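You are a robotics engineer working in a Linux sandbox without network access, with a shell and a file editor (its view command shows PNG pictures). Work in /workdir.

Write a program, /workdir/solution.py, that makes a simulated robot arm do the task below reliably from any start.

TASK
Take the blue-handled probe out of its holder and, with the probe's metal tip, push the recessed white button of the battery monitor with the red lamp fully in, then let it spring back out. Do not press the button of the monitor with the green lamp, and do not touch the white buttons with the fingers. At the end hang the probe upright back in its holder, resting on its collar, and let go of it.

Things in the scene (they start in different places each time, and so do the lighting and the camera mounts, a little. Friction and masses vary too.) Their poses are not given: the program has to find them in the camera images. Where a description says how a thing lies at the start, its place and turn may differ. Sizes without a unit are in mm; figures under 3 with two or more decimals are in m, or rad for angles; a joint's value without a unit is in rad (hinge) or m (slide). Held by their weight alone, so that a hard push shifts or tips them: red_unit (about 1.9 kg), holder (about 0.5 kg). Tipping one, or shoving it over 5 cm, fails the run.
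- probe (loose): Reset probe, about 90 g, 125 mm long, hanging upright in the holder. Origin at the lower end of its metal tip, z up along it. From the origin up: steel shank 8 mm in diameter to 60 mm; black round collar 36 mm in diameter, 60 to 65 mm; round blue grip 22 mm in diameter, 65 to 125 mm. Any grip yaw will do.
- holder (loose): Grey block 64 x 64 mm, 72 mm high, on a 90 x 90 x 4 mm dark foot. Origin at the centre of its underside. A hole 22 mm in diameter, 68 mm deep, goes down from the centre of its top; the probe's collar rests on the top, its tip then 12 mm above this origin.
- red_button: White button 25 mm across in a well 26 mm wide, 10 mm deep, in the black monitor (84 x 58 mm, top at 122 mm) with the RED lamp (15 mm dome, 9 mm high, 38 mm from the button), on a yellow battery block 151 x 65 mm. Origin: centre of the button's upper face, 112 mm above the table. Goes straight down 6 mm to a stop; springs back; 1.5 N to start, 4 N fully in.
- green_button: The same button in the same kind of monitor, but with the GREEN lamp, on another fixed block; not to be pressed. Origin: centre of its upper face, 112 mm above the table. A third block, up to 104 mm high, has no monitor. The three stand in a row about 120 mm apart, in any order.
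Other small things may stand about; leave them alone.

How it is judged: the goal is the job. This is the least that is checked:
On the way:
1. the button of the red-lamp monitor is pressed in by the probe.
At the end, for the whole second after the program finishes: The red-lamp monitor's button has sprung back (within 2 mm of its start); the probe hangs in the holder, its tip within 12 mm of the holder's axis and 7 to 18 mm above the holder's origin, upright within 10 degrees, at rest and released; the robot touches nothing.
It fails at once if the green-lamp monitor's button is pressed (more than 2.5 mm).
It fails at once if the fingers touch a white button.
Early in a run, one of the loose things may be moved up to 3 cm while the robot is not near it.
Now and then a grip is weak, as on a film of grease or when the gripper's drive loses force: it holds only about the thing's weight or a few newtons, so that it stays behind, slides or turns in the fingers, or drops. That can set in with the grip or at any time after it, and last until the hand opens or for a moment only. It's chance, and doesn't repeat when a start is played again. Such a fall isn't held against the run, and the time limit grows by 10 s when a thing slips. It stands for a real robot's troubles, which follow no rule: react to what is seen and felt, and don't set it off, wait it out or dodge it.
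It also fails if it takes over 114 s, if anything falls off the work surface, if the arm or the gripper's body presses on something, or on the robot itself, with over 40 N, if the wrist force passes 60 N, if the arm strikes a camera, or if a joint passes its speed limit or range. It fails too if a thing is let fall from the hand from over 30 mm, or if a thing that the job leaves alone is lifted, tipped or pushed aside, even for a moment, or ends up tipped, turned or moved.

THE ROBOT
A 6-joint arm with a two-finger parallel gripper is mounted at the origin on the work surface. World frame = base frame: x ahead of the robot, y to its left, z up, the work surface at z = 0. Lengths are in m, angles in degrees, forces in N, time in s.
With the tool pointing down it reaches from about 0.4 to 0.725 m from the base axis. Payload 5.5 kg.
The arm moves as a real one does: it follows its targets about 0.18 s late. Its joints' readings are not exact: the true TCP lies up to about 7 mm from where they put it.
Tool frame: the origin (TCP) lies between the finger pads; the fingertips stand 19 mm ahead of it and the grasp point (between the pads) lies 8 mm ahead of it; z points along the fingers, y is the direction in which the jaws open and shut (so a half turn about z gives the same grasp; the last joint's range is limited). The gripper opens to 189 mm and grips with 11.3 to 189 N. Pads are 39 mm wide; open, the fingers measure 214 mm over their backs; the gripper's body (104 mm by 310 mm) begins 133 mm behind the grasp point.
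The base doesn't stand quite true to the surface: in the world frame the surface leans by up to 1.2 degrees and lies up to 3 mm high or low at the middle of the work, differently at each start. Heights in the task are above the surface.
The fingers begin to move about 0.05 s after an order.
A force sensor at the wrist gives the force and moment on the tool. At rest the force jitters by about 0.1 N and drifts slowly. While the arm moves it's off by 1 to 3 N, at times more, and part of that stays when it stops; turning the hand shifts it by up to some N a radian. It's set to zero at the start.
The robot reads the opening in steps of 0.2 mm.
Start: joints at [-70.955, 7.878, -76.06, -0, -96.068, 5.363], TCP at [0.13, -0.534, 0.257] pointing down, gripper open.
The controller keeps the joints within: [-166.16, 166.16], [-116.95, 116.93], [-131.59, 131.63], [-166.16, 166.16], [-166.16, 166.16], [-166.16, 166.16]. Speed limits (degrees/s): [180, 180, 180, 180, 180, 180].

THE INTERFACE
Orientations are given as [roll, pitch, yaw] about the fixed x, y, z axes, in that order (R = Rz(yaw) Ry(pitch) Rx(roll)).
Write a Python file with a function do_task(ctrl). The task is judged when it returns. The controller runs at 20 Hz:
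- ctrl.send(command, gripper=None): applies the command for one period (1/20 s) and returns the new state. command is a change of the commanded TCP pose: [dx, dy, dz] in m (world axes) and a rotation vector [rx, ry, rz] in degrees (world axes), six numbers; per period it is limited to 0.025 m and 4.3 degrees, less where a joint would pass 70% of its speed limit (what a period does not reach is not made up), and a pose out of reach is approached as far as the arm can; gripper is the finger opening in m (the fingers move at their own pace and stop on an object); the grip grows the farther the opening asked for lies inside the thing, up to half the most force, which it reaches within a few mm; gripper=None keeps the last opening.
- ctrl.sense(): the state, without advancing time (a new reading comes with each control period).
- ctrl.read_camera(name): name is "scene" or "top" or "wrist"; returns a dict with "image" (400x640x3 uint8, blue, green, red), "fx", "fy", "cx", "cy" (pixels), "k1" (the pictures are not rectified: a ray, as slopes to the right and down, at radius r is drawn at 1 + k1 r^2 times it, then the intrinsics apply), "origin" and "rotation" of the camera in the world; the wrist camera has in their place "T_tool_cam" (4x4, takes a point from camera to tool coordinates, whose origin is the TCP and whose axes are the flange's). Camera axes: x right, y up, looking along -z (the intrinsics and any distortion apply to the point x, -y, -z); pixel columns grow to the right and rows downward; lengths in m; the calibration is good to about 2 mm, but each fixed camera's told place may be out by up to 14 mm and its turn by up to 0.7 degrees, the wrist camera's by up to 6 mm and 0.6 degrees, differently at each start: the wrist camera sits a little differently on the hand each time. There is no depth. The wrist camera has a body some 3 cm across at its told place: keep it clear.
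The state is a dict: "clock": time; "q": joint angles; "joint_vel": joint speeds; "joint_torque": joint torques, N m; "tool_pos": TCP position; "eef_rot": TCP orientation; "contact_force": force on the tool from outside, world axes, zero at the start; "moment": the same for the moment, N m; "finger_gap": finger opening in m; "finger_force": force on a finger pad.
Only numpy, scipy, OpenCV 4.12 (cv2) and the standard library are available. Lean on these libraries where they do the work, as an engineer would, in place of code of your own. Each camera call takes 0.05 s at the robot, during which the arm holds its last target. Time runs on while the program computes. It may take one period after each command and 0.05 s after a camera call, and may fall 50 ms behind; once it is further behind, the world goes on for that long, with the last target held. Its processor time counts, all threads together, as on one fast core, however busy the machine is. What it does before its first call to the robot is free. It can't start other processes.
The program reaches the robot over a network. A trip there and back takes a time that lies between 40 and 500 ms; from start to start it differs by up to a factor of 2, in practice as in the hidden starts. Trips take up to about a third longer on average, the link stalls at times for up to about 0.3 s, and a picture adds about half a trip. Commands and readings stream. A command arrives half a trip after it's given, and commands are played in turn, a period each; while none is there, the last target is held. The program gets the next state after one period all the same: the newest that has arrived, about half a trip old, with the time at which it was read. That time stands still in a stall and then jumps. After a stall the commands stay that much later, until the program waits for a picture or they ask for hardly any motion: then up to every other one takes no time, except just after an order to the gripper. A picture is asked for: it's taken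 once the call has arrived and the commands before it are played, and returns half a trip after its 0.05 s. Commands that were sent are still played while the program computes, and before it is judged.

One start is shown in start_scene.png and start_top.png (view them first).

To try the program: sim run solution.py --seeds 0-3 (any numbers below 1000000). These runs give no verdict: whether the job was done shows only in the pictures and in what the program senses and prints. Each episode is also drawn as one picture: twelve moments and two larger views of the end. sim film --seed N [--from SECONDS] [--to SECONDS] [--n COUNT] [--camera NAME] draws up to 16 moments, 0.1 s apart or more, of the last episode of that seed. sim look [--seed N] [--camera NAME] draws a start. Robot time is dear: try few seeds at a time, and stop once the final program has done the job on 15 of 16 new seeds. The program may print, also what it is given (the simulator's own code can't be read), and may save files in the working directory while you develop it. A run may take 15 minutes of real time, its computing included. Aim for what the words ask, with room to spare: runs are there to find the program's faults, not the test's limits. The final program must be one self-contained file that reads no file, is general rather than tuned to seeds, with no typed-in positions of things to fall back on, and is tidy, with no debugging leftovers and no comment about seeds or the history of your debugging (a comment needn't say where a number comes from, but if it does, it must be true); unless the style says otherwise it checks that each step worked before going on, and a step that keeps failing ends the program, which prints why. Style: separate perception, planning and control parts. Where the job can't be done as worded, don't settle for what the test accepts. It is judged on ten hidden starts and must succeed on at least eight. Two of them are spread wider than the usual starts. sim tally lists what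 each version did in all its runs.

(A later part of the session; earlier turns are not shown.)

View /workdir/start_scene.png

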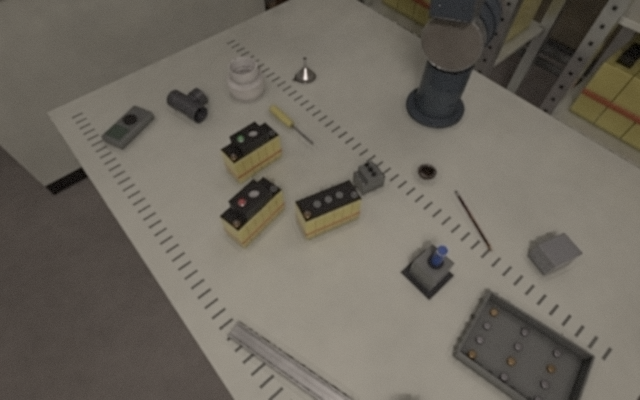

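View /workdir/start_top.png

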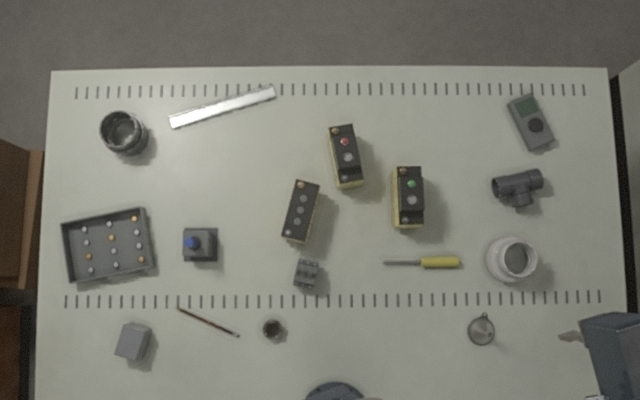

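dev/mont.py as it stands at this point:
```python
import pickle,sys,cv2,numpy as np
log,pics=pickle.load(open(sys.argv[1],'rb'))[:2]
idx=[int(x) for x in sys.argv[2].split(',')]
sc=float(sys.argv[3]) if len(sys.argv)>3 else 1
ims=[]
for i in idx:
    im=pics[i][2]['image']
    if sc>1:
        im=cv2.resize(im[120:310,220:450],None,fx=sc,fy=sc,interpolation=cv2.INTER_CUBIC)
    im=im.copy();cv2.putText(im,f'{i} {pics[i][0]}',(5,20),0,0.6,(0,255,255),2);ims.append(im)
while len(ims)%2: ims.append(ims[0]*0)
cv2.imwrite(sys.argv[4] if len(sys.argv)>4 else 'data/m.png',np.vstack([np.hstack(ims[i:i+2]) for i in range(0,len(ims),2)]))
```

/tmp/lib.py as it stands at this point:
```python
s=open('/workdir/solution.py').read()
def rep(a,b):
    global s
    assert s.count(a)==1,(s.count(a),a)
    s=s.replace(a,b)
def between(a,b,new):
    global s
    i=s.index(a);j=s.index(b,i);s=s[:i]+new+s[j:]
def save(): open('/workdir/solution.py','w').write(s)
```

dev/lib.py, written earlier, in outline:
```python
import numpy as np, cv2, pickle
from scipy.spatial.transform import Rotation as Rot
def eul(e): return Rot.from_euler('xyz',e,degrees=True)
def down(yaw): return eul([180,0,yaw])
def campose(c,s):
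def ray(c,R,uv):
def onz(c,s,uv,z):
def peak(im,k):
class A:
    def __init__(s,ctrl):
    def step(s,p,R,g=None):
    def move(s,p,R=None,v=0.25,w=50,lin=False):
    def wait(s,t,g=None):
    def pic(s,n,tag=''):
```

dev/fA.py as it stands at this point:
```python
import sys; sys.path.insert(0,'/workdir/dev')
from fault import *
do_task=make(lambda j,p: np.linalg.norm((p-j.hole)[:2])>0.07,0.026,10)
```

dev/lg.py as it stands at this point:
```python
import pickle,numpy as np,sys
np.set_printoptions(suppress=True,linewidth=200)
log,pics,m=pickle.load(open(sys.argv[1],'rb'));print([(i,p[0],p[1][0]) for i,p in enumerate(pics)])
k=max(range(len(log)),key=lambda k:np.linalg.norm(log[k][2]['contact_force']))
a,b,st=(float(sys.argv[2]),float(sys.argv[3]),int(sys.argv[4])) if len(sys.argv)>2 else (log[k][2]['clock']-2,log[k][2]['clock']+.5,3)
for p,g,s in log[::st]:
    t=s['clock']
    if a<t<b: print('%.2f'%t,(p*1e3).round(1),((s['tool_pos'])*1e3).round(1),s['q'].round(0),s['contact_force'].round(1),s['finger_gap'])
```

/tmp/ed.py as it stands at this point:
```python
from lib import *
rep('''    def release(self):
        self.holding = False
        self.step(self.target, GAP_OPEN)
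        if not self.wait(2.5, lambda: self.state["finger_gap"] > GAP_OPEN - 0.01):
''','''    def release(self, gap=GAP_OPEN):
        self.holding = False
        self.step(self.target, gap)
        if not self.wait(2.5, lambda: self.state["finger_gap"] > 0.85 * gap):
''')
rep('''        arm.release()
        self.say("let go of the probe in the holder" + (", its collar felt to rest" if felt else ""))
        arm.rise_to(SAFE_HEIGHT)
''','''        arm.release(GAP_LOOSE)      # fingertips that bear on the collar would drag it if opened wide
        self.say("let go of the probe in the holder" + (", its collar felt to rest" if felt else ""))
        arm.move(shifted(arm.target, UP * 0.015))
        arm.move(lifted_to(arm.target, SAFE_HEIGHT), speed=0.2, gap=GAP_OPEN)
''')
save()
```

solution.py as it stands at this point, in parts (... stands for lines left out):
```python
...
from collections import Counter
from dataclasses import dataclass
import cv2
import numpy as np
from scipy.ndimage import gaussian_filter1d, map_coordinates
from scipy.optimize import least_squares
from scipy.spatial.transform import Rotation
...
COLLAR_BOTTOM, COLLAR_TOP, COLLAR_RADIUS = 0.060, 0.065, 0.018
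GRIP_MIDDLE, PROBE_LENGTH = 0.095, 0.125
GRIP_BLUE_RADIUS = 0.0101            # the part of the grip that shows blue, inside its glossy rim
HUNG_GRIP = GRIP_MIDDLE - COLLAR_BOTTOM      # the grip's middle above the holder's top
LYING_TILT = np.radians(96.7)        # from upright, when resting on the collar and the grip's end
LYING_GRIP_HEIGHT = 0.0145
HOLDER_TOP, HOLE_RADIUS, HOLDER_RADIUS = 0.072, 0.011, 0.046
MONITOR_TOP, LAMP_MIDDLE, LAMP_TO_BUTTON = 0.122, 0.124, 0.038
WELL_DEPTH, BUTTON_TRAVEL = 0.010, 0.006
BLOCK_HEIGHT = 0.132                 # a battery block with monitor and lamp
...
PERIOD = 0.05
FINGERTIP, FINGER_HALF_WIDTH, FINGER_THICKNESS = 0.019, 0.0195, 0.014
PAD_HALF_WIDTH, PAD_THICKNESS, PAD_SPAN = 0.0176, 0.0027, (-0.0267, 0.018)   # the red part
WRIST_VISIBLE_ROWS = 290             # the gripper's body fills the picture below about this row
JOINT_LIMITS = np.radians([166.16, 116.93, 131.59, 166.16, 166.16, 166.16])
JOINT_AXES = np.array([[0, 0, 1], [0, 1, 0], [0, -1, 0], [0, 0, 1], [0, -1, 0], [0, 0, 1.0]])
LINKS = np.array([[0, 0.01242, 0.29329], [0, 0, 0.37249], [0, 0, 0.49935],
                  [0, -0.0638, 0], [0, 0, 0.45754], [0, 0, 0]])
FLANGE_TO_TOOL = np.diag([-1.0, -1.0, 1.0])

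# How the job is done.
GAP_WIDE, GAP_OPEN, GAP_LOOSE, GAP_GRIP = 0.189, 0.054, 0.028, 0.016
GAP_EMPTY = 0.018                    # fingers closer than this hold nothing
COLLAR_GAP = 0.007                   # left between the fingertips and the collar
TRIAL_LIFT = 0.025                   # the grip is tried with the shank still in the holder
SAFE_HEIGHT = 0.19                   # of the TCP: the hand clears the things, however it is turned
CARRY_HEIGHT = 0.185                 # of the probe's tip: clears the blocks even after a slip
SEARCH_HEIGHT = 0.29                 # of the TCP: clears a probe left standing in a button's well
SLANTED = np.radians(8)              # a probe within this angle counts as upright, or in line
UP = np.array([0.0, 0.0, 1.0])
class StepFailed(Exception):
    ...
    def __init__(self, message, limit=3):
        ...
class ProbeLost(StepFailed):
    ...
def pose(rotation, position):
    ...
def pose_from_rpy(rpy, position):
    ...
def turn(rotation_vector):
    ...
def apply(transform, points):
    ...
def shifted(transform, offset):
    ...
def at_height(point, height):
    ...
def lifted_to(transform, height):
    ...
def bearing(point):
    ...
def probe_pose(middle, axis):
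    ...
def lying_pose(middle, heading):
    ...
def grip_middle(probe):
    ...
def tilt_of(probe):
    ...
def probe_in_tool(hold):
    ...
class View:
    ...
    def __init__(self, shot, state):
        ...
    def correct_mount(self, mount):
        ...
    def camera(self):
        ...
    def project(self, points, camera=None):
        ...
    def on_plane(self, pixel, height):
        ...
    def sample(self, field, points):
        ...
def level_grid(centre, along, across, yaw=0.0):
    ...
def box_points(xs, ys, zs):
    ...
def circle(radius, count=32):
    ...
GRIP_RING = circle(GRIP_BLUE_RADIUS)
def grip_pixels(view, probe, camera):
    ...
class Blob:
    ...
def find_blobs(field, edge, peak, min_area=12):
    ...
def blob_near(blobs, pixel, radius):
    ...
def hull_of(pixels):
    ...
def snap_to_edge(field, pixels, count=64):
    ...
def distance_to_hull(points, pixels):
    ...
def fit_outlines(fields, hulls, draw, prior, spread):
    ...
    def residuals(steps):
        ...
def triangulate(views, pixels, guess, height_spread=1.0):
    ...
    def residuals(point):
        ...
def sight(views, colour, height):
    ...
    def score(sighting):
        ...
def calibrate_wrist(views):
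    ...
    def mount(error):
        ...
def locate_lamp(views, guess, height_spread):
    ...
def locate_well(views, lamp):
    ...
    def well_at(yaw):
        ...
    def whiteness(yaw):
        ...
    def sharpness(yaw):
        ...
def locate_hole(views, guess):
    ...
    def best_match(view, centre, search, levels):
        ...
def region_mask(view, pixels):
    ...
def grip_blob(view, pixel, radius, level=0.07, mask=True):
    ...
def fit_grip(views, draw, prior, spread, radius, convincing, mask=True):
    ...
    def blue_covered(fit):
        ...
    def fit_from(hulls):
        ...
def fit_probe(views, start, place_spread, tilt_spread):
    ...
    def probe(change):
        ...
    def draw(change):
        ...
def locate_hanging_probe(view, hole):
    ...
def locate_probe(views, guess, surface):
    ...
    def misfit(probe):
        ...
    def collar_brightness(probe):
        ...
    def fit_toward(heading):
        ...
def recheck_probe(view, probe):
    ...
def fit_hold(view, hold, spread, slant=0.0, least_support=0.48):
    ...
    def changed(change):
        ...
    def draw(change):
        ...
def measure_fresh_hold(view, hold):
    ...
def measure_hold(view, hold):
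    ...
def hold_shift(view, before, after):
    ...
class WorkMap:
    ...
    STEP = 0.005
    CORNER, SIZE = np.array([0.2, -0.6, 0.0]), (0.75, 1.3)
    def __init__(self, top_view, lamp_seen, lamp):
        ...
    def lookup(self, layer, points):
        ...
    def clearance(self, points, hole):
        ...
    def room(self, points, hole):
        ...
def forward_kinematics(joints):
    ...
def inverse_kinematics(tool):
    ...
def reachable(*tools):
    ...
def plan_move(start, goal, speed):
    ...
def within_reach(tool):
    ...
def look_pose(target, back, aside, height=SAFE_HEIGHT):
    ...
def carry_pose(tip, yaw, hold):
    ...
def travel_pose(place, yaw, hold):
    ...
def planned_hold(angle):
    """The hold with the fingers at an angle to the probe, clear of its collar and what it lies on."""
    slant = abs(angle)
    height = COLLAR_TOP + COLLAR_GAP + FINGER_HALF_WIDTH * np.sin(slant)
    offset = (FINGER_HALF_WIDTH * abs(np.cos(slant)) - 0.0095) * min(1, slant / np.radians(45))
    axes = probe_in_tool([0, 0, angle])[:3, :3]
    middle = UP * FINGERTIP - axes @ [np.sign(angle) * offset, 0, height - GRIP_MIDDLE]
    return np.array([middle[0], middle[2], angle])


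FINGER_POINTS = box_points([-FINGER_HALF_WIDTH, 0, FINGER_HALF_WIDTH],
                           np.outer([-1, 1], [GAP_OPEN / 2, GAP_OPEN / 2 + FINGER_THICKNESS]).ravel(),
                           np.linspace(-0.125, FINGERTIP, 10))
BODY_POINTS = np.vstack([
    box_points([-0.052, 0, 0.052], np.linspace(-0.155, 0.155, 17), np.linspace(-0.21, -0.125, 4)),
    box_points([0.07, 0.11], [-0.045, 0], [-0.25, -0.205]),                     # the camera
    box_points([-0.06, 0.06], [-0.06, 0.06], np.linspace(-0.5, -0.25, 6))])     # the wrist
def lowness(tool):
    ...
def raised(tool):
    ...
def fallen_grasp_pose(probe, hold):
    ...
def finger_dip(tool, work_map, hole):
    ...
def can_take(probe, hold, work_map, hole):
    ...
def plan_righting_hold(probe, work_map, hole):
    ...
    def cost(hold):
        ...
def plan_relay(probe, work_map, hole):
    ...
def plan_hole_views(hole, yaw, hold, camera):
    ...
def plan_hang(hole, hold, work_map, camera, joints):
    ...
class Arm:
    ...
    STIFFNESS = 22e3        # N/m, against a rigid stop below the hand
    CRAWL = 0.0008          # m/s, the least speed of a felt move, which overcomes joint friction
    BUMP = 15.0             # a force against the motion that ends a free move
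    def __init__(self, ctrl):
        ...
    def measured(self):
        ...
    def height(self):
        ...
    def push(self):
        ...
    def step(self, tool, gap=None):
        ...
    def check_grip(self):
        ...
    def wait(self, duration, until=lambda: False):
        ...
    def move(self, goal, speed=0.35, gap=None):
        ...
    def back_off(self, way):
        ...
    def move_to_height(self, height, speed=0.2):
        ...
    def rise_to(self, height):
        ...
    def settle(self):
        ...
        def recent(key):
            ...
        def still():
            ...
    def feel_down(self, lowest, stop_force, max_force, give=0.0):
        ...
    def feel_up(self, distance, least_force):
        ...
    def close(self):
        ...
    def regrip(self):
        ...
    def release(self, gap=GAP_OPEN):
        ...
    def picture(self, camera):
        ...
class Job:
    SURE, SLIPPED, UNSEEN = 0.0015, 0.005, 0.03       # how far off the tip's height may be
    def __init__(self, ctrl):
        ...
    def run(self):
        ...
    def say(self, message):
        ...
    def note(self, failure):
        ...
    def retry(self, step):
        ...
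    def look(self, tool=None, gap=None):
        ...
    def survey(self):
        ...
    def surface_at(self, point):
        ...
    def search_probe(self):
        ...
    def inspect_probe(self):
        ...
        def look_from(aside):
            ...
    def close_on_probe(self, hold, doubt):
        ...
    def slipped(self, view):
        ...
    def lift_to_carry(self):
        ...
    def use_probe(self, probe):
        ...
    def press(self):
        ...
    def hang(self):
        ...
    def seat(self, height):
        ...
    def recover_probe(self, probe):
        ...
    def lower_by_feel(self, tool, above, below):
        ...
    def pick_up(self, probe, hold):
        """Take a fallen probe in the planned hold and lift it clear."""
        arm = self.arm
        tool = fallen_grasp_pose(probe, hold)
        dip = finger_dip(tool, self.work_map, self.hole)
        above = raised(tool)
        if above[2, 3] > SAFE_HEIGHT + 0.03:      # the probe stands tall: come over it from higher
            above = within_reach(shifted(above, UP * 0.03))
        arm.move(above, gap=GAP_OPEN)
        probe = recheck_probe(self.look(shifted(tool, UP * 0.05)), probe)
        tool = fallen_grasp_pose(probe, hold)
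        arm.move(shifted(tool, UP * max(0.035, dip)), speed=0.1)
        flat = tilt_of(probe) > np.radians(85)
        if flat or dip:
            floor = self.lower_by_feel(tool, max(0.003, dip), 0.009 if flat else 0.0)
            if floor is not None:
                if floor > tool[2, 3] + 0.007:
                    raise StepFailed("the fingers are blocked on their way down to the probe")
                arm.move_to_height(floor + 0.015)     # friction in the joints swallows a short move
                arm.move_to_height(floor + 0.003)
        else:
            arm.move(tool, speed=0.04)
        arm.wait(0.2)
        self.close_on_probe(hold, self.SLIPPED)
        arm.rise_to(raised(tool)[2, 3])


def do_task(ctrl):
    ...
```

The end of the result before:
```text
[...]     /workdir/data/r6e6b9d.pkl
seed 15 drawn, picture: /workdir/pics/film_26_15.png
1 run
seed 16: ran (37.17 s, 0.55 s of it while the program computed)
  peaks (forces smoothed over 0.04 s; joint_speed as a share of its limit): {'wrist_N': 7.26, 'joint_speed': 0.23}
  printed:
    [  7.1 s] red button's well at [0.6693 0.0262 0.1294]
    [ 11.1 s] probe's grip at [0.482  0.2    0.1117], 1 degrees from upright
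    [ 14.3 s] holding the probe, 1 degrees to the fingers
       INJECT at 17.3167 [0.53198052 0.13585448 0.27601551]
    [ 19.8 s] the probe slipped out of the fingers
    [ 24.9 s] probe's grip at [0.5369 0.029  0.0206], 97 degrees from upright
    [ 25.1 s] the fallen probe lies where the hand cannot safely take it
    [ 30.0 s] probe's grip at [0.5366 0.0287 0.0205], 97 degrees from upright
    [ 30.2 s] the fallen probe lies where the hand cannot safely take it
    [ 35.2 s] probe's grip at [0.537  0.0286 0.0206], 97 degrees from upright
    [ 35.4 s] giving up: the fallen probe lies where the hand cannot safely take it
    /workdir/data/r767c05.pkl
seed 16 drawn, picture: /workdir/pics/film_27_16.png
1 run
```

```bash
cd /workdir && python3 dev/mont.py data/r767c05.pkl 0,9,10,11
```

View /workdir/data/m.png

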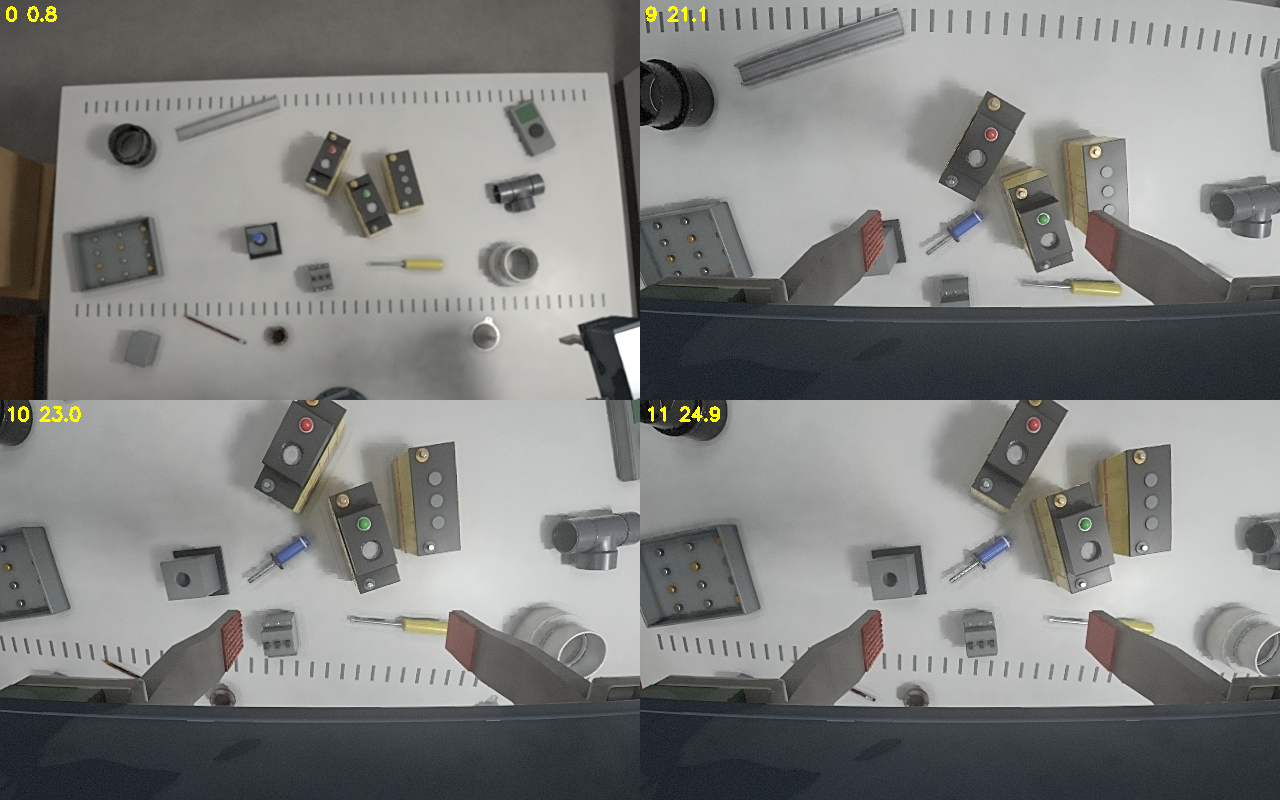

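```bash
cd /workdir && cat > dev/t15.py <<'E'
import sys,pickle,time;sys.path.insert(0,'/workdir')
from solution import *
np.set_printoptions(suppress=True,linewidth=200,precision=3)
log,pics,m=pickle.load(open('data/r767c05.pkl','rb'))
V=[View(p[2],p[3]) for p in pics[:12]]
for v in V[2:]: v.correct_mount(m)
ls=sight(V[:2],'red',.125);l=locate_lamp(V[2:4],ls,1);H=WorkMap(V[0],ls,l)
p=locate_probe(V[4:6],sight(V[:2],'blue',.107),0);hole=grip_middle(p)-UP*HUNG_GRIP
pr=locate_probe(V[10:12],np.array([.537,.029,.02]),.006);print(grip_middle(pr),np.degrees(bearing(pr[:3,2])))
for lean in (0,10,20):
  for side in (1,-1):
    h=planned_hold(side*(tilt_of(pr)-np.radians(lean)));t=fallen_grasp_pose(pr,h)
    print(lean,side,finger_dip(t,H,hole),H.clearance(apply(t,BODY_POINTS),hole),reachable(t),reachable(raised(t)),can_take(pr,h,H,hole))
height = hole[2] - HOLDER_TOP + LYING_GRIP_HEIGHT
length = np.outer(np.linspace(0, PROBE_LENGTH, 6), UP)
places = [lying_pose(at_height(cell, height), bearing(cell) + np.radians(heading))
              for cell in H.cells[::6, ::6].reshape(-1, 3)
              if 0.45 < np.hypot(*cell[:2]) < 0.65 and np.linalg.norm(cell[:2] - hole[:2]) < 0.3
              for heading in (-130, -100, 100, 130)]
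rooms = np.array([H.room(apply(place, length), hole) for place in places])
for i in np.argsort(rooms)[::-1][:40]:
    print(grip_middle(places[i]),round(np.degrees(bearing(places[i][:3,2]))),round(rooms[i],3),[can_take(places[i],planned_hold(s*LYING_TILT),H,hole) for s in (1,-1)],plan_righting_hold(places[i],H,hole))
im=cv2.applyColorMap(np.clip(H.bare_radius*2500,0,255).astype(np.uint8),cv2.COLORMAP_VIRIDIS);im[H.blocks>0]=(0,0,255)
for q in apply(pr,length): im[tuple(((q-H.CORNER)[:2]/H.STEP).round().astype(int))]=255
cv2.imwrite('data/m.png',cv2.resize(im[::-1,::-1],None,fx=4,fy=4,interpolation=0))
E
python3 dev/t15.py
```

View /workdir/data/m.png

```text
[0.537 0.029 0.02 ] -52.48684278219934
0 1 0.12655087068281953 0.025449129317180436 True True False
0 -1 0.12655087068281956 0.025449129317180436 True True False
10 1 0.1310934744027661 0.013075276256816565 True True False
10 -1 0.1310934744027661 0.013075276256816537 True True False
20 1 0.11594389713009454 0.0012211036724175395 True True False
20 -1 0.11594389713009454 0.0012211036724175117 True True False
[0.5   0.39  0.019] 168 0.069 [np.True_, np.True_] [-0.005  0.016  1.094]
[0.44  0.39  0.019] 172 0.064 [np.True_, np.True_] [-0.005  0.016  1.094]
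[0.47  0.39  0.019] 170 0.062 [np.True_, np.True_] [-0.005  0.016  1.094]
[0.41  0.39  0.019] 174 0.059 [np.True_, np.True_] [-0.005  0.016  1.094]
[0.38  0.3   0.019] -92 0.055 [np.True_, np.True_] [-0.005  0.016  1.094]
[0.59  0.27  0.019] -75 0.054 [np.True_, np.True_] [-0.005  0.016  1.094]
[0.41  0.42  0.019] 176 0.048 [np.True_, np.True_] [-0.005  0.016  1.094]
[0.38  0.33  0.019] -89 0.047 [np.True_, np.True_] [-0.005  0.016  1.094]
[0.53  0.36  0.019] 164 0.047 [np.True_, np.True_] [-0.005  0.016  1.094]
[0.5   0.39  0.019] 138 0.046 [np.True_, np.True_] [-0.005  0.016  1.094]
[0.59  0.24  0.019] -78 0.046 [np.True_, np.True_] [-0.005  0.016  1.094]
[0.47  0.42  0.019] 172 0.045 [np.True_, np.True_] [-0.005  0.016  1.094]
[0.41  0.33  0.019] -91 0.043 [np.True_, np.True_] [-0.005  0.016  1.094]
[0.44  0.42  0.019] 174 0.043 [np.True_, np.True_] [-0.005  0.016  1.094]
[0.38  0.27  0.019] -95 0.043 [np.True_, np.True_] [-0.005  0.016  1.094]
[0.59  0.15  0.019] -116 0.042 [np.True_, np.True_] None
[0.53  0.36  0.019] 134 0.041 [np.True_, np.True_] [-0.005  0.016  1.094]
[0.5   0.36  0.019] 166 0.04 [np.True_, np.True_] [-0.005  0.016  1.094]
[0.59  0.21  0.019] -80 0.04 [np.True_, np.True_] [-0.005  0.016  1.094]
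[0.59  0.27  0.019] -105 0.039 [np.True_, np.True_] [-0.005  0.016  1.094]
[0.59  0.18  0.019] -113 0.038 [np.True_, np.True_] None
[0.59  0.27  0.019] 125 0.038 [np.True_, np.True_] [-0.005  0.016  1.094]
[0.41  0.36  0.019] -59 0.038 [np.True_, np.True_] [-0.005  0.016  1.094]
[0.56  0.09  0.019] -121 0.037 [np.True_, np.True_] None
[0.41  0.39  0.019] 144 0.037 [np.True_, np.True_] [-0.005  0.016  1.094]
[0.56  0.12  0.019] -118 0.037 [np.True_, np.True_] None
[0.59  0.18  0.019] -83 0.036 [np.True_, np.True_] [-0.003  0.014  1.251]
[0.41  0.42  0.019] 146 0.035 [np.True_, np.True_] [-0.005  0.016  1.094]
[0.38  0.39  0.019] 146 0.033 [np.True_, np.True_] [-0.005  0.016  1.094]
[0.38  0.42  0.019] 148 0.033 [np.True_, np.True_] [-0.005  0.016  1.094]
[0.59  0.27  0.019] 155 0.033 [np.True_, np.True_] [-0.005  0.016  1.094]
[0.47  0.36  0.019] 167 0.033 [np.True_, np.True_] [-0.005  0.016  1.094]
[0.47  0.42  0.019] 142 0.033 [np.True_, np.True_] [-0.005  0.016  1.094]
[0.41  0.36  0.019] 171 0.033 [np.True_, np.True_] [-0.005  0.016  1.094]
[0.56  0.3   0.019] -72 0.033 [np.True_, np.True_] [-0.005  0.016  1.094]
[0.59  0.15  0.019] -86 0.032 [np.True_, np.True_] None
[0.41  0.33  0.019] -61 0.032 [np.True_, np.True_] [-0.005  0.016  1.094]
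[0.53  0.36  0.019] -66 0.032 [np.True_, np.True_] [-0.005  0.016  1.094]
[0.41  0.3   0.019] -94 0.032 [np.True_, np.True_] [-0.005  0.016  1.094]
[0.38  0.36  0.019] 173 0.031 [np.True_, np.True_] [-0.004  0.016  1.147]
```

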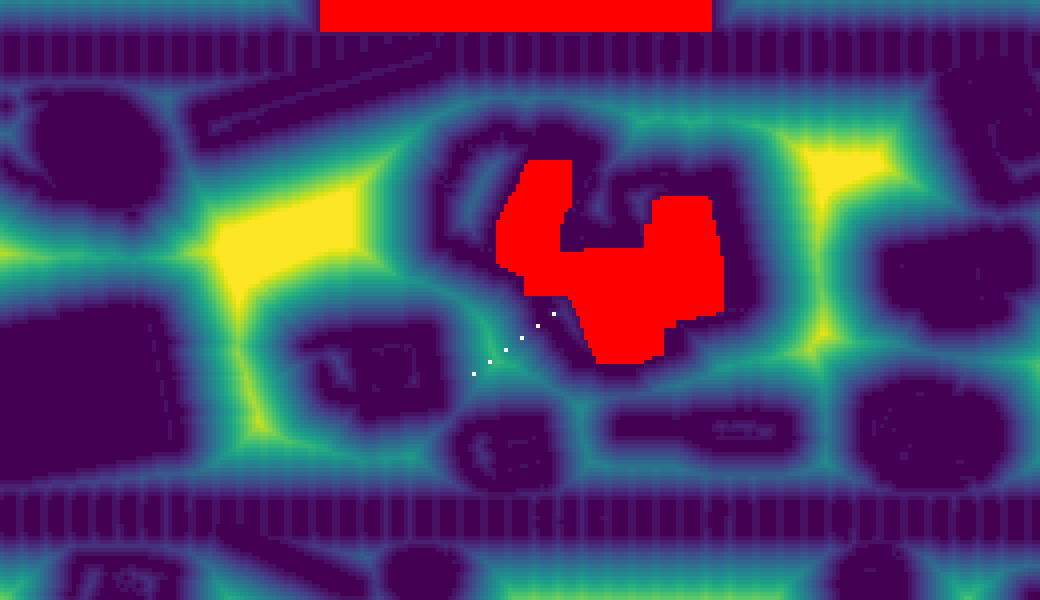

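```bash
cd /workdir && cat > /tmp/ed.py <<'E'
from lib import *
rep("GAP_WIDE, GAP_OPEN, GAP_LOOSE, GAP_GRIP = 0.189, 0.054, 0.028, 0.016","GAP_WIDE, GAP_OPEN, GAP_NARROW, GAP_LOOSE, GAP_GRIP = 0.189, 0.054, 0.040, 0.028, 0.016")
rep("np.outer([-1, 1], [GAP_OPEN / 2, GAP_OPEN / 2 + FINGER_THICKNESS]).ravel(),","np.outer([-1, 1], GAP_NARROW / 2 + np.array([0, FINGER_THICKNESS])).ravel(),")
rep("arm.move(above, gap=GAP_OPEN)","arm.move(above, gap=GAP_NARROW)")
rep("def release(self, gap=GAP_OPEN):","def release(self, gap=GAP_NARROW):")
save()
E
cd /tmp && python3 ed.py && cd /workdir && python3 dev/t15.py | head -7; python3 dev/t5.py data/ra42536.pkl data/r7654b7.pkl data/r7bc30f.pkl data/r568a15.pkl | grep -v hole
```

```text
[0.537 0.029 0.02 ] -52.48684278219934
0 1 0.0 0.025449129317180436 True True True
0 -1 0.0 0.025449129317180436 True True True
10 1 0.08382270225818014 0.013075276256816565 True True False
10 -1 0.08382270225818014 0.013075276256816537 True True False
20 1 0.10090881519751999 0.0012211036724175395 True True False
20 -1 0.10090881519752001 0.0012211036724175117 True True False
{'the fallen probe lies where th': 6, ('relay', 63): 2, ('direct', 63): 1, ('direct', 69): 2} 0.3146050439999999
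{'the fallen probe lies where th': 3, ('relay', 63): 10} 0.44293260899999964
{'the fallen probe lies where th': 5, ('relay', 63): 5, ('direct', 63): 3, ('direct', 66): 1} 0.3409724499999989
{('relay', 66): 7, ('direct', 72): 2, ('direct', 60): 3, ('direct', 69): 1, ('direct', 63): 2, 'the fallen probe lies where th': 1, ('direct', 66): 1} 0.4451231249999985
```

```bash
cd /workdir && cat > /tmp/ed.py <<'E'
from lib import *
rep('''        self.holding = False
        self.step(self.target, gap)
''','''        """Open the fingers to at least the gap."""
        self.holding = False
        self.step(self.target, max(gap, self.state["finger_gap"]))
''')
save()
E
cd /tmp && python3 ed.py && cd /workdir && sim run dev/fA.py --seeds 16-17
```

```text
seed 16: ran (49.55 s, 0.93 s of it while the program computed)
  peaks (forces smoothed over 0.04 s; joint_speed as a share of its limit): {'wrist_N': 13.98, 'joint_speed': 0.23}
  printed:
    [  7.4 s] red button's well at [0.6692 0.0263 0.1293]
    [ 11.5 s] probe's grip at [0.4818 0.1999 0.1119], 1 degrees from upright
    [ 14.7 s] holding the probe, 1 degrees to the fingers
    [ 16.4 s] the probe has moved 6 mm and -0 degrees in the fingers
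    [ 20.9 s] let go of the probe in the holder, its collar felt to rest
    [ 21.7 s] the grip was too weak to lift the probe
    [ 26.7 s] holding the probe, 1 degrees to the fingers
       INJECT at 29.7333 [0.53279739 0.13531246 0.27601687]
    [ 32.2 s] the probe slipped out of the fingers
    [ 37.3 s] probe's grip at [0.5531 0.0325 0.0208], 97 degrees from upright
    [ 37.5 s] the fallen probe lies where the hand cannot safely take it
    [ 42.5 s] probe's grip at [0.5527 0.0323 0.0207], 97 degrees from upright
    [ 42.6 s] the fallen probe lies where the hand cannot safely take it
    [ 47.6 s] probe's grip at [0.5532 0.032  0.0206], 97 degrees from upright
    [ 47.9 s] giving up: the fallen probe lies where the hand cannot safely take it
    /workdir/data/r512c44.pkl
seed 17: stopped at 114.01 s: out of time (114.01 s, 1.04 s of it while the program computed)
  peaks (forces smoothed over 0.04 s; joint_speed as a share of its limit): {'wrist_N': 18.22, 'joint_speed': 0.46}
  printed:
    [  6.5 s] red button's well at [ 0.5551 -0.177   0.1248]
    [ 11.2 s] probe's grip at [0.5897 0.3276 0.1167], 1 degrees from upright
    [ 14.2 s] holding the probe, 0 degrees to the fingers
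       INJECT at 17.425 [0.57628411 0.24793836 0.27598539]
    [ 19.2 s] the probe slipped out of the fingers
    [ 24.4 s] probe's grip at [0.5751 0.1248 0.0208], 97 degrees from upright
    [ 37.5 s] holding the probe, 97 degrees to the fingers
    [ 60.2 s] holding the probe, 59 degrees to the fingers
    [ 66.8 s] the probe has moved 1 mm and 0 degrees in the fingers
    [ 80.0 s] let go of the probe in the holder, its collar felt to rest
    [ 87.7 s] holding the probe, 0 degrees to the fingers
    [108.4 s] pressed: first touch 10.5 mm down the well, stop 6.1 mm further, rebound felt for 5.3 mm
    /workdir/data/r3d16f3.pkl
seed 16 drawn, picture: /workdir/pics/film_29_16.png
seed 17 drawn, picture: /workdir/pics/film_29_17.png
2 run
```

```bash
cd /workdir && python3 dev/lg.py data/r3d16f3.pkl 24 114 14 | cut -c1-150
```

```text
[(0, '0.7', 't'), (1, '1.4', 's'), (2, '4.5', 'w'), (3, '6.5', 'w'), (4, '9.3', 'w'), (5, '11.2', 'w'), (6, '14.2', 'w'), (7, '15.8', 'w'), (8, '20.7'
24.93 [509.1 122.6 283. ] [503.4 121.5 289.3] [  19.    4.  -77.   -0. -100.   10.] [-0.7 -1.1  0.5] 0.188635
25.68 [551.7 126.9 223.4] [513.7 125.  282.4] [ 19.   4. -77.  -0. -98.   1.] [-1.2 -0.3  1.4] 0.04991
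26.38 [575.5 129.3 184.8] [556.4 130.1 228.2] [ 18.  10. -77.  -0. -92. -44.] [-0.7 -2.5  0.4] 0.03999
27.03 [575.4 129.3  83. ] [578.6 131.4 190.4] [ 18.  14. -77.  -0. -89. -68.] [ 1.2 -2.   3.7] 0.03999
28.58 [576.  131.9  66.4] [575.4 129.3  83.4] [ 18.  16. -87.   0. -77. -68.] [ 0.1 -2.3  0.3] 0.03999
29.26 [576.  131.8  35.5] [576.1 131.3  64.1] [ 18.  16. -89.   0. -75. -70.] [ 1.  -1.9  0.9] 0.03999
30.01 [576.  131.8  35.5] [576.  131.9  36. ] [ 18.  18. -91.  -0. -72. -70.] [ 0.1 -2.8  0.1] 0.03999
30.71 [576.  131.8  33.9] [576.  131.7  35.9] [ 18.  18. -91.  -0. -72. -70.] [ 0.2 -2.2  0.5] 0.03999
31.40 [576.  131.8  32.5] [576.  131.7  34.2] [ 18.  18. -91.  -0. -71. -70.] [ 0.1 -2.4  0.2] 0.03999
32.10 [576.  131.8  31.1] [576.  131.7  32.7] [ 18.  18. -91.  -0. -71. -70.] [-0.1 -2.6  0.3] 0.03999
32.73 [576.  131.8  29.7] [576.  131.7  31.4] [ 18.  18. -91.  -0. -71. -70.] [ 0.1 -2.4  0.3] 0.03999
33.47 [576.  131.8  28.4] [576.  131.7  30. ] [ 18.  18. -91.  -0. -71. -70.] [ 0.3 -2.4  0.7] 0.03999
34.19 [576.  131.8  26.9] [576.  131.7  28.6] [ 18.  18. -91.  -0. -71. -70.] [ 0.3 -2.5  0.2] 0.03999
34.86 [576.  131.8  25.7] [576.  131.7  27.3] [ 18.  18. -91.  -0. -71. -70.] [ 0.  -2.   0.3] 0.03999
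35.51 [576.  131.8  29.4] [576.1 131.7  26.8] [ 18.  18. -91.  -0. -71. -70.] [-4.4 -3.3 14.8] 0.03999
36.26 [576.  131.8  29.4] [578.  132.4  33.9] [ 18.  18. -91.  -0. -71. -70.] [-0.2 -2.4 -0. ] 0.039215
37.95 [576.1 131.9  68.2] [576.9 132.   30.9] [ 18.  18. -91.  -0. -71. -70.] [ 0.3 -1.4  8. ] 0.02108
38.64 [576.1 131.9 183.6] [575.4 131.5  88.3] [ 18.  15. -87.  -0. -78. -70.] [ 0.3 -3.1 -2.3] 0.02108
39.34 [562.6 142.4 190. ] [576.  131.7 187.4] [ 18.  14. -78.  -0. -89. -70.] [ 0.5 -1.6  0.2] 0.02108
40.02 [520.1 175.8 190. ] [563.3 144.3 195.4] [ 19.  12. -79.  -0. -89. -52.] [-0.2 -3.1 -1.1] 0.02108
40.71 [472.2 213.4 190. ] [521.3 177.1 195.5] [ 24.   7. -84.  -0. -88.  -4.] [ 0.5 -2.1 -1.6] 0.02108
41.34 [443.9 235.7 190. ] [477.7 211.6 195.5] [ 30.   3. -89.  -0. -88.  47.] [-0.4 -0.8 -0.1] 0.02108
42.12 [442.8 236.5 144.7] [446.2 236.6 195.5] [ 34.   0. -91.  -0. -88.  84.] [-0.   0.5  0. ] 0.02108
42.82 [442.8 236.5  52.5] [443.3 236.4 143.6] [ 34.   1. -97.  -0. -82.  85.] [-0.3 -0.3 -0.6] 0.02108
43.56 [442.8 236.5  41.5] [442.9 236.2  50. ] [  34.    4. -104.   -0.  -72.   85.] [-0.7 -0.1 -2.1] 0.02108
44.25 [442.8 236.5  40.2] [442.9 236.2  42. ] [  34.    4. -105.   -0.  -71.   85.] [-0.2 -0.2 -0.6] 0.02108
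44.92 [442.8 236.5  38.9] [442.9 236.2  40.7] [  34.    4. -105.   -0.  -71.   85.] [-0.3 -0.1 -1. ] 0.02108
45.62 [442.8 236.5  37.5] [442.9 236.2  39.2] [  34.    4. -105.   -0.  -70.   85.] [-0.3  0.1 -0.8] 0.02108
46.32 [442.8 236.5  36.1] [442.9 236.2  37.8] [  34.    5. -105.   -0.  -70.   85.] [-0.1  0.1 -0.7] 0.02108
47.05 [442.8 236.5  34.6] [442.7 236.5  36.3] [  34.    5. -105.   -0.  -70.   85.] [ 0.  0. -1.] 0.02108
47.75 [442.8 236.5  33.4] [442.7 236.5  35. ] [  34.    5. -105.   -0.  -70.   85.] [-0.2 -0.2 -0.9] 0.02108
48.40 [442.8 236.5  31.9] [442.7 236.5  33.6] [  34.    5. -106.   -0.  -70.   85.] [-0.4 -0.  -0.7] 0.02108
49.12 [442.8 236.5  30.4] [442.7 236.5  32.2] [  34.    5. -106.   -0.  -70.   85.] [-0.6 -0.1  0.9] 0.02108
49.86 [442.8 236.5  30.2] [443.  236.7  31.3] [  34.    5. -106.   -0.  -69.   85.] [0.4 1.  0.6] 0.02449
50.51 [442.8 236.6 110.1] [442.6 236.5  30.5] [  34.    5. -106.   -0.  -69.   85.] [-0.3  0.1  0.3] 0.03999
51.24 [442.2 236.5 189.5] [441.9 236.  114.5] [ 34.   1. -99.  -0. -79.  85.] [ 0.1  0.2 -1.9] 0.03999
51.94 [436.7 243.9 189.9] [442.  236.9 191.2] [ 36.   1. -91.  -2. -89.  88.] [ 1.1 -1.7  0.8] 0.03999
52.61 [436.7 244.2  90.6] [436.7 245.5 193.7] [ 63.   6. -98. -31. -92. 118.] [-1.9  0.4 -0.9] 0.03999
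54.07 [437.3 244.4  74.4] [436.4 244.5  86. ] [  65.   11. -107.  -33.  -81.  127.] [-0.2 -0.2 -0.2] 0.03999
54.73 [437.5 244.5  38.4] [437.2 244.2  75.5] [  64.   12. -107.  -33.  -81.  128.] [-0.6 -0.7 -1.2] 0.03999
55.48 [437.5 244.5  38.4] [437.5 244.3  39.1] [  64.   15. -109.  -34.  -77.  130.] [ 0.2 -0.8 -0.4] 0.03999
56.17 [437.5 244.5  36.8] [437.5 244.3  38.8] [  64.   15. -109.  -34.  -77.  130.] [-0.4 -0.5 -0.2] 0.03999
56.88 [437.5 244.5  35.4] [437.7 244.3  37.4] [  64.   15. -109.  -34.  -77.  130.] [-0.1 -0.4 -0.5] 0.03999
57.59 [437.5 244.5  34. ] [437.5 244.3  35.7] [  64.   15. -109.  -34.  -77.  130.] [ 0.1 -0.8 -0.1] 0.03999
58.25 [437.5 244.5  42.2] [437.6 244.3  35.1] [  64.   15. -109.  -34.  -77.  131.] [-4.2 -0.1 13.5] 0.03999
58.95 [437.5 244.5  38. ] [437.7 242.8  42.9] [  64.   15. -109.  -34.  -77.  130.] [ 0.5  0.3 -1. ] 0.03999
60.60 [437.5 244.5  63.6] [437.7 244.3  38.7] [  64.   15. -109.  -34.  -77.  130.] [ 1.5 -0.6  5.2] 0.020615
61.26 [437.5 244.5 182.9] [438.3 243.1  77.8] [  64.   12. -107.  -33.  -81.  128.] [ 1.5 -1.6 -2.3] 0.020615
61.95 [411.3 226.3 155.6] [437.3 245.1 182.2] [  64.    7. -100.  -33.  -91.  121.] [-0.9  0.6  0.1] 0.020615
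62.71 [391.7 281.7 138.7] [405.3 226.  150.8] [ 53.  12. -91. -18. -96. 113.] [-0.5 -0.8 -2. ] 0.020615
63.42 [515.6 307.8 243.7] [399.8 290.7 146.9] [  26.   27.  -69.   18. -107.   93.] [-0.7  0.9  0.5] 0.020615
64.04 [555.2 287.4 282. ] [514.  307.9 243.6] [   4.   39.  -52.   47. -115.   77.] [ 1.8  0.3 -1.1] 0.020615
65.42 [621.7 325.8 259. ] [555.2 287.2 282.4] [  -2.   43.  -47.   55. -117.   72.] [-0.3 -0.3  0.4] 0.020615
66.90 [640.7 337.  252.3] [641.8 337.  252.6] [   1.   65.  -15.   60. -120.   84.] [-0.1  0.2  0.5] 0.020615
67.66 [589.6 321.6 246.5] [634.5 337.4 255.1] [   1.   63.  -18.   60. -120.   83.] [ 1.9 -0.8  0.4] 0.020615
68.39 [589.7 321.6 189.3] [589.7 322.8 238.8] [   0.   51.  -40.   56. -115.   73.] [-1.1 -0.5  1.5] 0.020615
69.07 [589.6 321.6 176.8] [590.  320.9 186.4] [   0.   52.  -43.   54. -112.   69.] [-0.4 -0.4  0.4] 0.020615
69.75 [589.6 321.6 174.8] [590.  320.8 177.3] [   0.   53.  -44.   53. -111.   68.] [-0.1 -0.   0.6] 0.020615
70.48 [589.7 321.7 184.3] [589.7 321.4 175. ] [   0.   53.  -44.   53. -111.   68.] [ 0.4 -0.8  0.4] 0.020615
71.14 [593.2 315.6 193.3] [587.6 320.8 188.2] [   0.   52.  -43.   54. -112.   69.] [-1.2 -0.7  0.3] 0.020615
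71.85 [593.1 315.6 176.8] [594.5 316.7 192.7] [  -0.   53.  -42.   54. -113.   69.] [-0.3 -0.1 -0.3] 0.020615
72.59 [593.1 315.6 176.8] [593.2 315.4 177.3] [  -0.   53.  -43.   53. -112.   68.] [-0.4 -0.1  0.6] 0.020615
73.28 [593.1 315.6 174.3] [593.2 315.4 176.4] [  -0.   53.  -43.   53. -112.   68.] [-0.1 -0.3  0.8] 0.020615
73.97 [593.1 315.6 171.8] [593.2 315.3 174. ] [  -0.   54.  -43.   53. -112.   68.] [-0.4 -0.   0.7] 0.020615
74.66 [593.1 315.6 169.5] [593.2 315.3 171.8] [  -0.   54.  -43.   53. -112.   68.] [-0.5  0.   0.3] 0.020615
75.37 [593.1 315.6 167.2] [593.2 315.2 169.5] [  -0.   54.  -43.   53. -111.   67.] [-0.3 -0.2  0.5] 0.020615
76.07 [593.1 315.6 165.4] [593.2 315.2 167.5] [  -0.   54.  -43.   53. -111.   67.] [0.  0.  0.5] 0.020615
76.67 [593.1 315.6 164.2] [593.3 315.2 165.6] [  -0.   54.  -43.   53. -111.   67.] [-0.3  0.1  0.6] 0.020615
78.17 [593.2 315.6 145.7] [593.1 315.5 164.6] [   0.   54.  -43.   53. -111.   67.] [ 0.1 -0.4  0.5] 0.020615
78.83 [593.1 315.6 115.7] [593.2 315.3 148.1] [   0.   55.  -44.   53. -110.   66.] [-1.  -0.2  1. ] 0.020615
79.52 [593.1 315.6 115.2] [593.  315.5 117.4] [   0.   57.  -45.   52. -109.   64.] [-0.   1.6 15.9] 0.020615
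80.19 [593.1 315.6 129.1] [593.2 315.5 115.8] [   0.   57.  -45.   52. -109.   64.] [0.5 0.1 0.9] 0.0279
80.98 [593.1 315.2 189.9] [590.6 314.2 126.2] [   0.   56.  -45.   52. -109.   65.] [-0.2 -0.4 -0.4] 0.04991
81.67 [592.4 295.4 189.7] [593.7 315.  191.4] [   0.   53.  -42.   53. -113.   68.] [ 0.1 -0.7  1.6] 0.05394
82.38 [591.6 263.1 189.7] [590.5 293.3 191.3] [   6.   48.  -40.   39. -112.   50.] [-0.  -0.6  0.5] 0.05394
83.00 [591.1 243.  189.9] [593.2 266.5 195.1] [  17.   35.  -49.   17. -104.   21.] [-0.3 -1.1  0.7] 0.05394
84.41 [590.3 259.8 188.6] [591.1 242.4 190.5] [ 27.  22. -67.   0. -91.  -2.] [-0.8 -1.2  0.5] 0.05394
85.14 [586.6 329.3 173.9] [589.2 284.3 186.4] [ 30.  24. -65.  -0. -91.   1.] [-0.8 -1.7  2.3] 0.05394
85.78 [586.6 329.2 112.7] [588.5 329.9 178.8] [ 34.  27. -61.  -0. -91.   4.] [-0.5 -2.   0.2] 0.05394
86.55 [586.6 329.2 112.7] [586.5 328.9 115.5] [ 34.  28. -68.  -0. -84.   4.] [-0.7 -1.8 -0.6] 0.05394
88.03 [586.6 329.2 137.7] [586.7 329.  113.3] [ 34.  28. -68.  -0. -84.   4.] [-1.4 -1.8  5.2] 0.02077
89.34 [586.6 329.2 165.1] [586.6 329.  138.1] [ 34.  27. -66.  -0. -87.   4.] [-1.1 -1.5 -0.9] 0.02077
90.10 [586.6 329.2 275.1] [586.7 329.  173.2] [ 34.  27. -62.  -0. -91.   4.] [-0.3 -0.7 -2.8] 0.02077
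90.84 [569.2 221.8 276. ] [586.2 328.7 277.2] [  34.   29.  -47.   -0. -103.    4.] [-1.6 -2.3 -0.4] 0.02077
91.52 [531.9  -8.3 276. ] [567.9 210.5 278.6] [  25.   17.  -63.   -0. -100.    7.] [-0.9 -2.5 -1.3] 0.02077
92.20 [ 507.5 -158.5  276. ] [533.4  -6.4 278.5] [  5.   5. -76.  -0. -98.   8.] [-1.5 -0.1 -2.1] 0.02077
93.53 [ 517.6 -165.2  267.9] [ 506.9 -161.6  276.4] [-12.   5. -77.  -0. -98.   6.] [-0.8 -0.5 -1.1] 0.02077
94.34 [ 554.1 -177.7  231.4] [ 525.1 -167.9  262.8] [-12.   8. -75.  -0. -96.   5.] [-0.7 -0.2 -0.4] 0.02077
95.04 [ 554.1 -177.7  219.8] [ 556.5 -178.3  230.8] [-13.  12. -74.  -0. -93.   5.] [ 0.2 -0.3 -1.3] 0.02077
95.68 [ 554.1 -177.7  219.3] [ 554.1 -177.8  219.5] [-13.  12. -75.  -0. -92.   5.] [-1.  -0.7 -0.6] 0.02077
96.47 [ 554.1 -177.7  217.6] [ 554.1 -177.8  218.9] [-13.  12. -76.  -0. -92.   5.] [-0.7 -0.4 -1. ] 0.02077
97.16 [ 554.1 -177.7  216.3] [ 554.1 -177.8  217.7] [-13.  12. -76.  -0. -92.   5.] [-0.5 -0.4 -1.3] 0.02077
97.82 [ 554.1 -177.7  215.3] [ 554.1 -177.8  216.7] [-13.  12. -76.  -0. -92.   5.] [-0.8 -0.6 -0.8] 0.02077
98.56 [ 554.1 -177.7  214.1] [ 554.  -178.   215.5] [-13.  12. -76.  -0. -92.   5.] [-0.7 -0.7 -0.9] 0.02077
99.18 [ 554.1 -177.7  213.2] [ 554.  -178.   214.5] [-13.  12. -76.  -0. -91.   5.] [-0.7 -0.4 -0.9] 0.02077
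99.95 [ 554.1 -177.7  212.3] [ 554.  -178.   213.5] [-13.  12. -76.  -0. -91.   5.] [-0.6 -0.5 -0.7] 0.02077
100.53 [ 554.1 -177.7  211.7] [ 554.  -178.   212.7] [-13.  12. -76.  -0. -91.   5.] [-0.9 -0.5 -0.7] 0.02077
101.34 [ 554.1 -177.7  208.6] [ 554. -178.  212.] [-13.  12. -76.  -0. -91.   5.] [-0.8 -0.5 -0.7] 0.02077
102.03 [ 554.1 -177.7  205.5] [ 554.1 -177.7  208.8] [-13.  12. -77.  -0. -91.   5.] [-0.7 -0.6 -1.2] 0.02077
102.74 [ 554.1 -177.7  202.4] [ 554.1 -177.7  205.8] [-13.  12. -77.  -0. -90.   5.] [-0.8 -0.5 -1. ] 0.02077
103.45 [ 554.1 -177.7  200.1] [ 554.2 -177.7  203. ] [-13.  12. -77.  -0. -90.   5.] [-1.  -0.   1.2] 0.02077
104.16 [ 554.1 -177.7  199.5] [ 554.2 -177.7  200.6] [-13.  12. -78.  -0. -90.   5.] [-1.1  0.2  2. ] 0.02077
104.83 [ 554.1 -177.7  198.9] [ 554.2 -177.7  200. ] [-13.  12. -78.  -0. -90.   5.] [-0.9  0.3  2.2] 0.02077
105.47 [ 554.1 -177.7  198.4] [ 554.2 -177.7  199.5] [-13.  12. -78.  -0. -90.   5.] [-0.8  0.2  2.5] 0.02077
106.18 [ 554.1 -177.7  197.8] [ 554.2 -177.7  199. ] [-13.  12. -78.  -0. -90.   5.] [-0.9  0.3  2.8] 0.02077
106.96 [ 554.1 -177.7  199. ] [ 554.2 -177.7  198.6] [-13.  12. -78.  -0. -90.   5.] [-1.7  0.5  9.4] 0.02077
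107.65 [ 554.1 -177.7  204.6] [ 554.3 -177.8  198.5] [-13.  12. -78.  -0. -90.   5.] [-1.9  0.8 12.4] 0.02077
108.36 [ 554.1 -177.7  210.2] [ 553.1 -177.5  204. ] [-13.  12. -77.  -0. -90.   5.] [-1.1 -0.3  1. ] 0.02077
109.07 [ 554.1 -176.9  276. ] [ 554.2 -177.7  211.5] [-13.  12. -76.  -0. -91.   5.] [-0.3 -0.7 -2.3] 0.02077
109.72 [556.7 -40.3 276. ] [ 554.1 -177.6  274.6] [-13.  13. -68.  -0. -99.   5.] [-0.9 -2.7  0.7] 0.02077
110.46 [560.8 190.6 276. ] [557.  -38.1 277.9] [  1.   9. -72.  -0. -98.   6.] [-1.3  0.4 -1.1] 0.02077
111.16 [563.  312.8 276. ] [559.6 185.3 275.9] [ 23.  15. -66.  -0. -99.   6.] [-0.3 -0.3 -1. ] 0.02077
112.72 [571.3 319.7 252. ] [562.9 312.6 276.4] [  34.   24.  -55.   -0. -101.    5.] [-1.  -1.4 -1.2] 0.02077
113.42 [586.7 332.3 197. ] [576.4 323.6 241.4] [ 34.  26. -56.  -0. -98.   5.] [-1.1 -2.  -1.8] 0.02077
```

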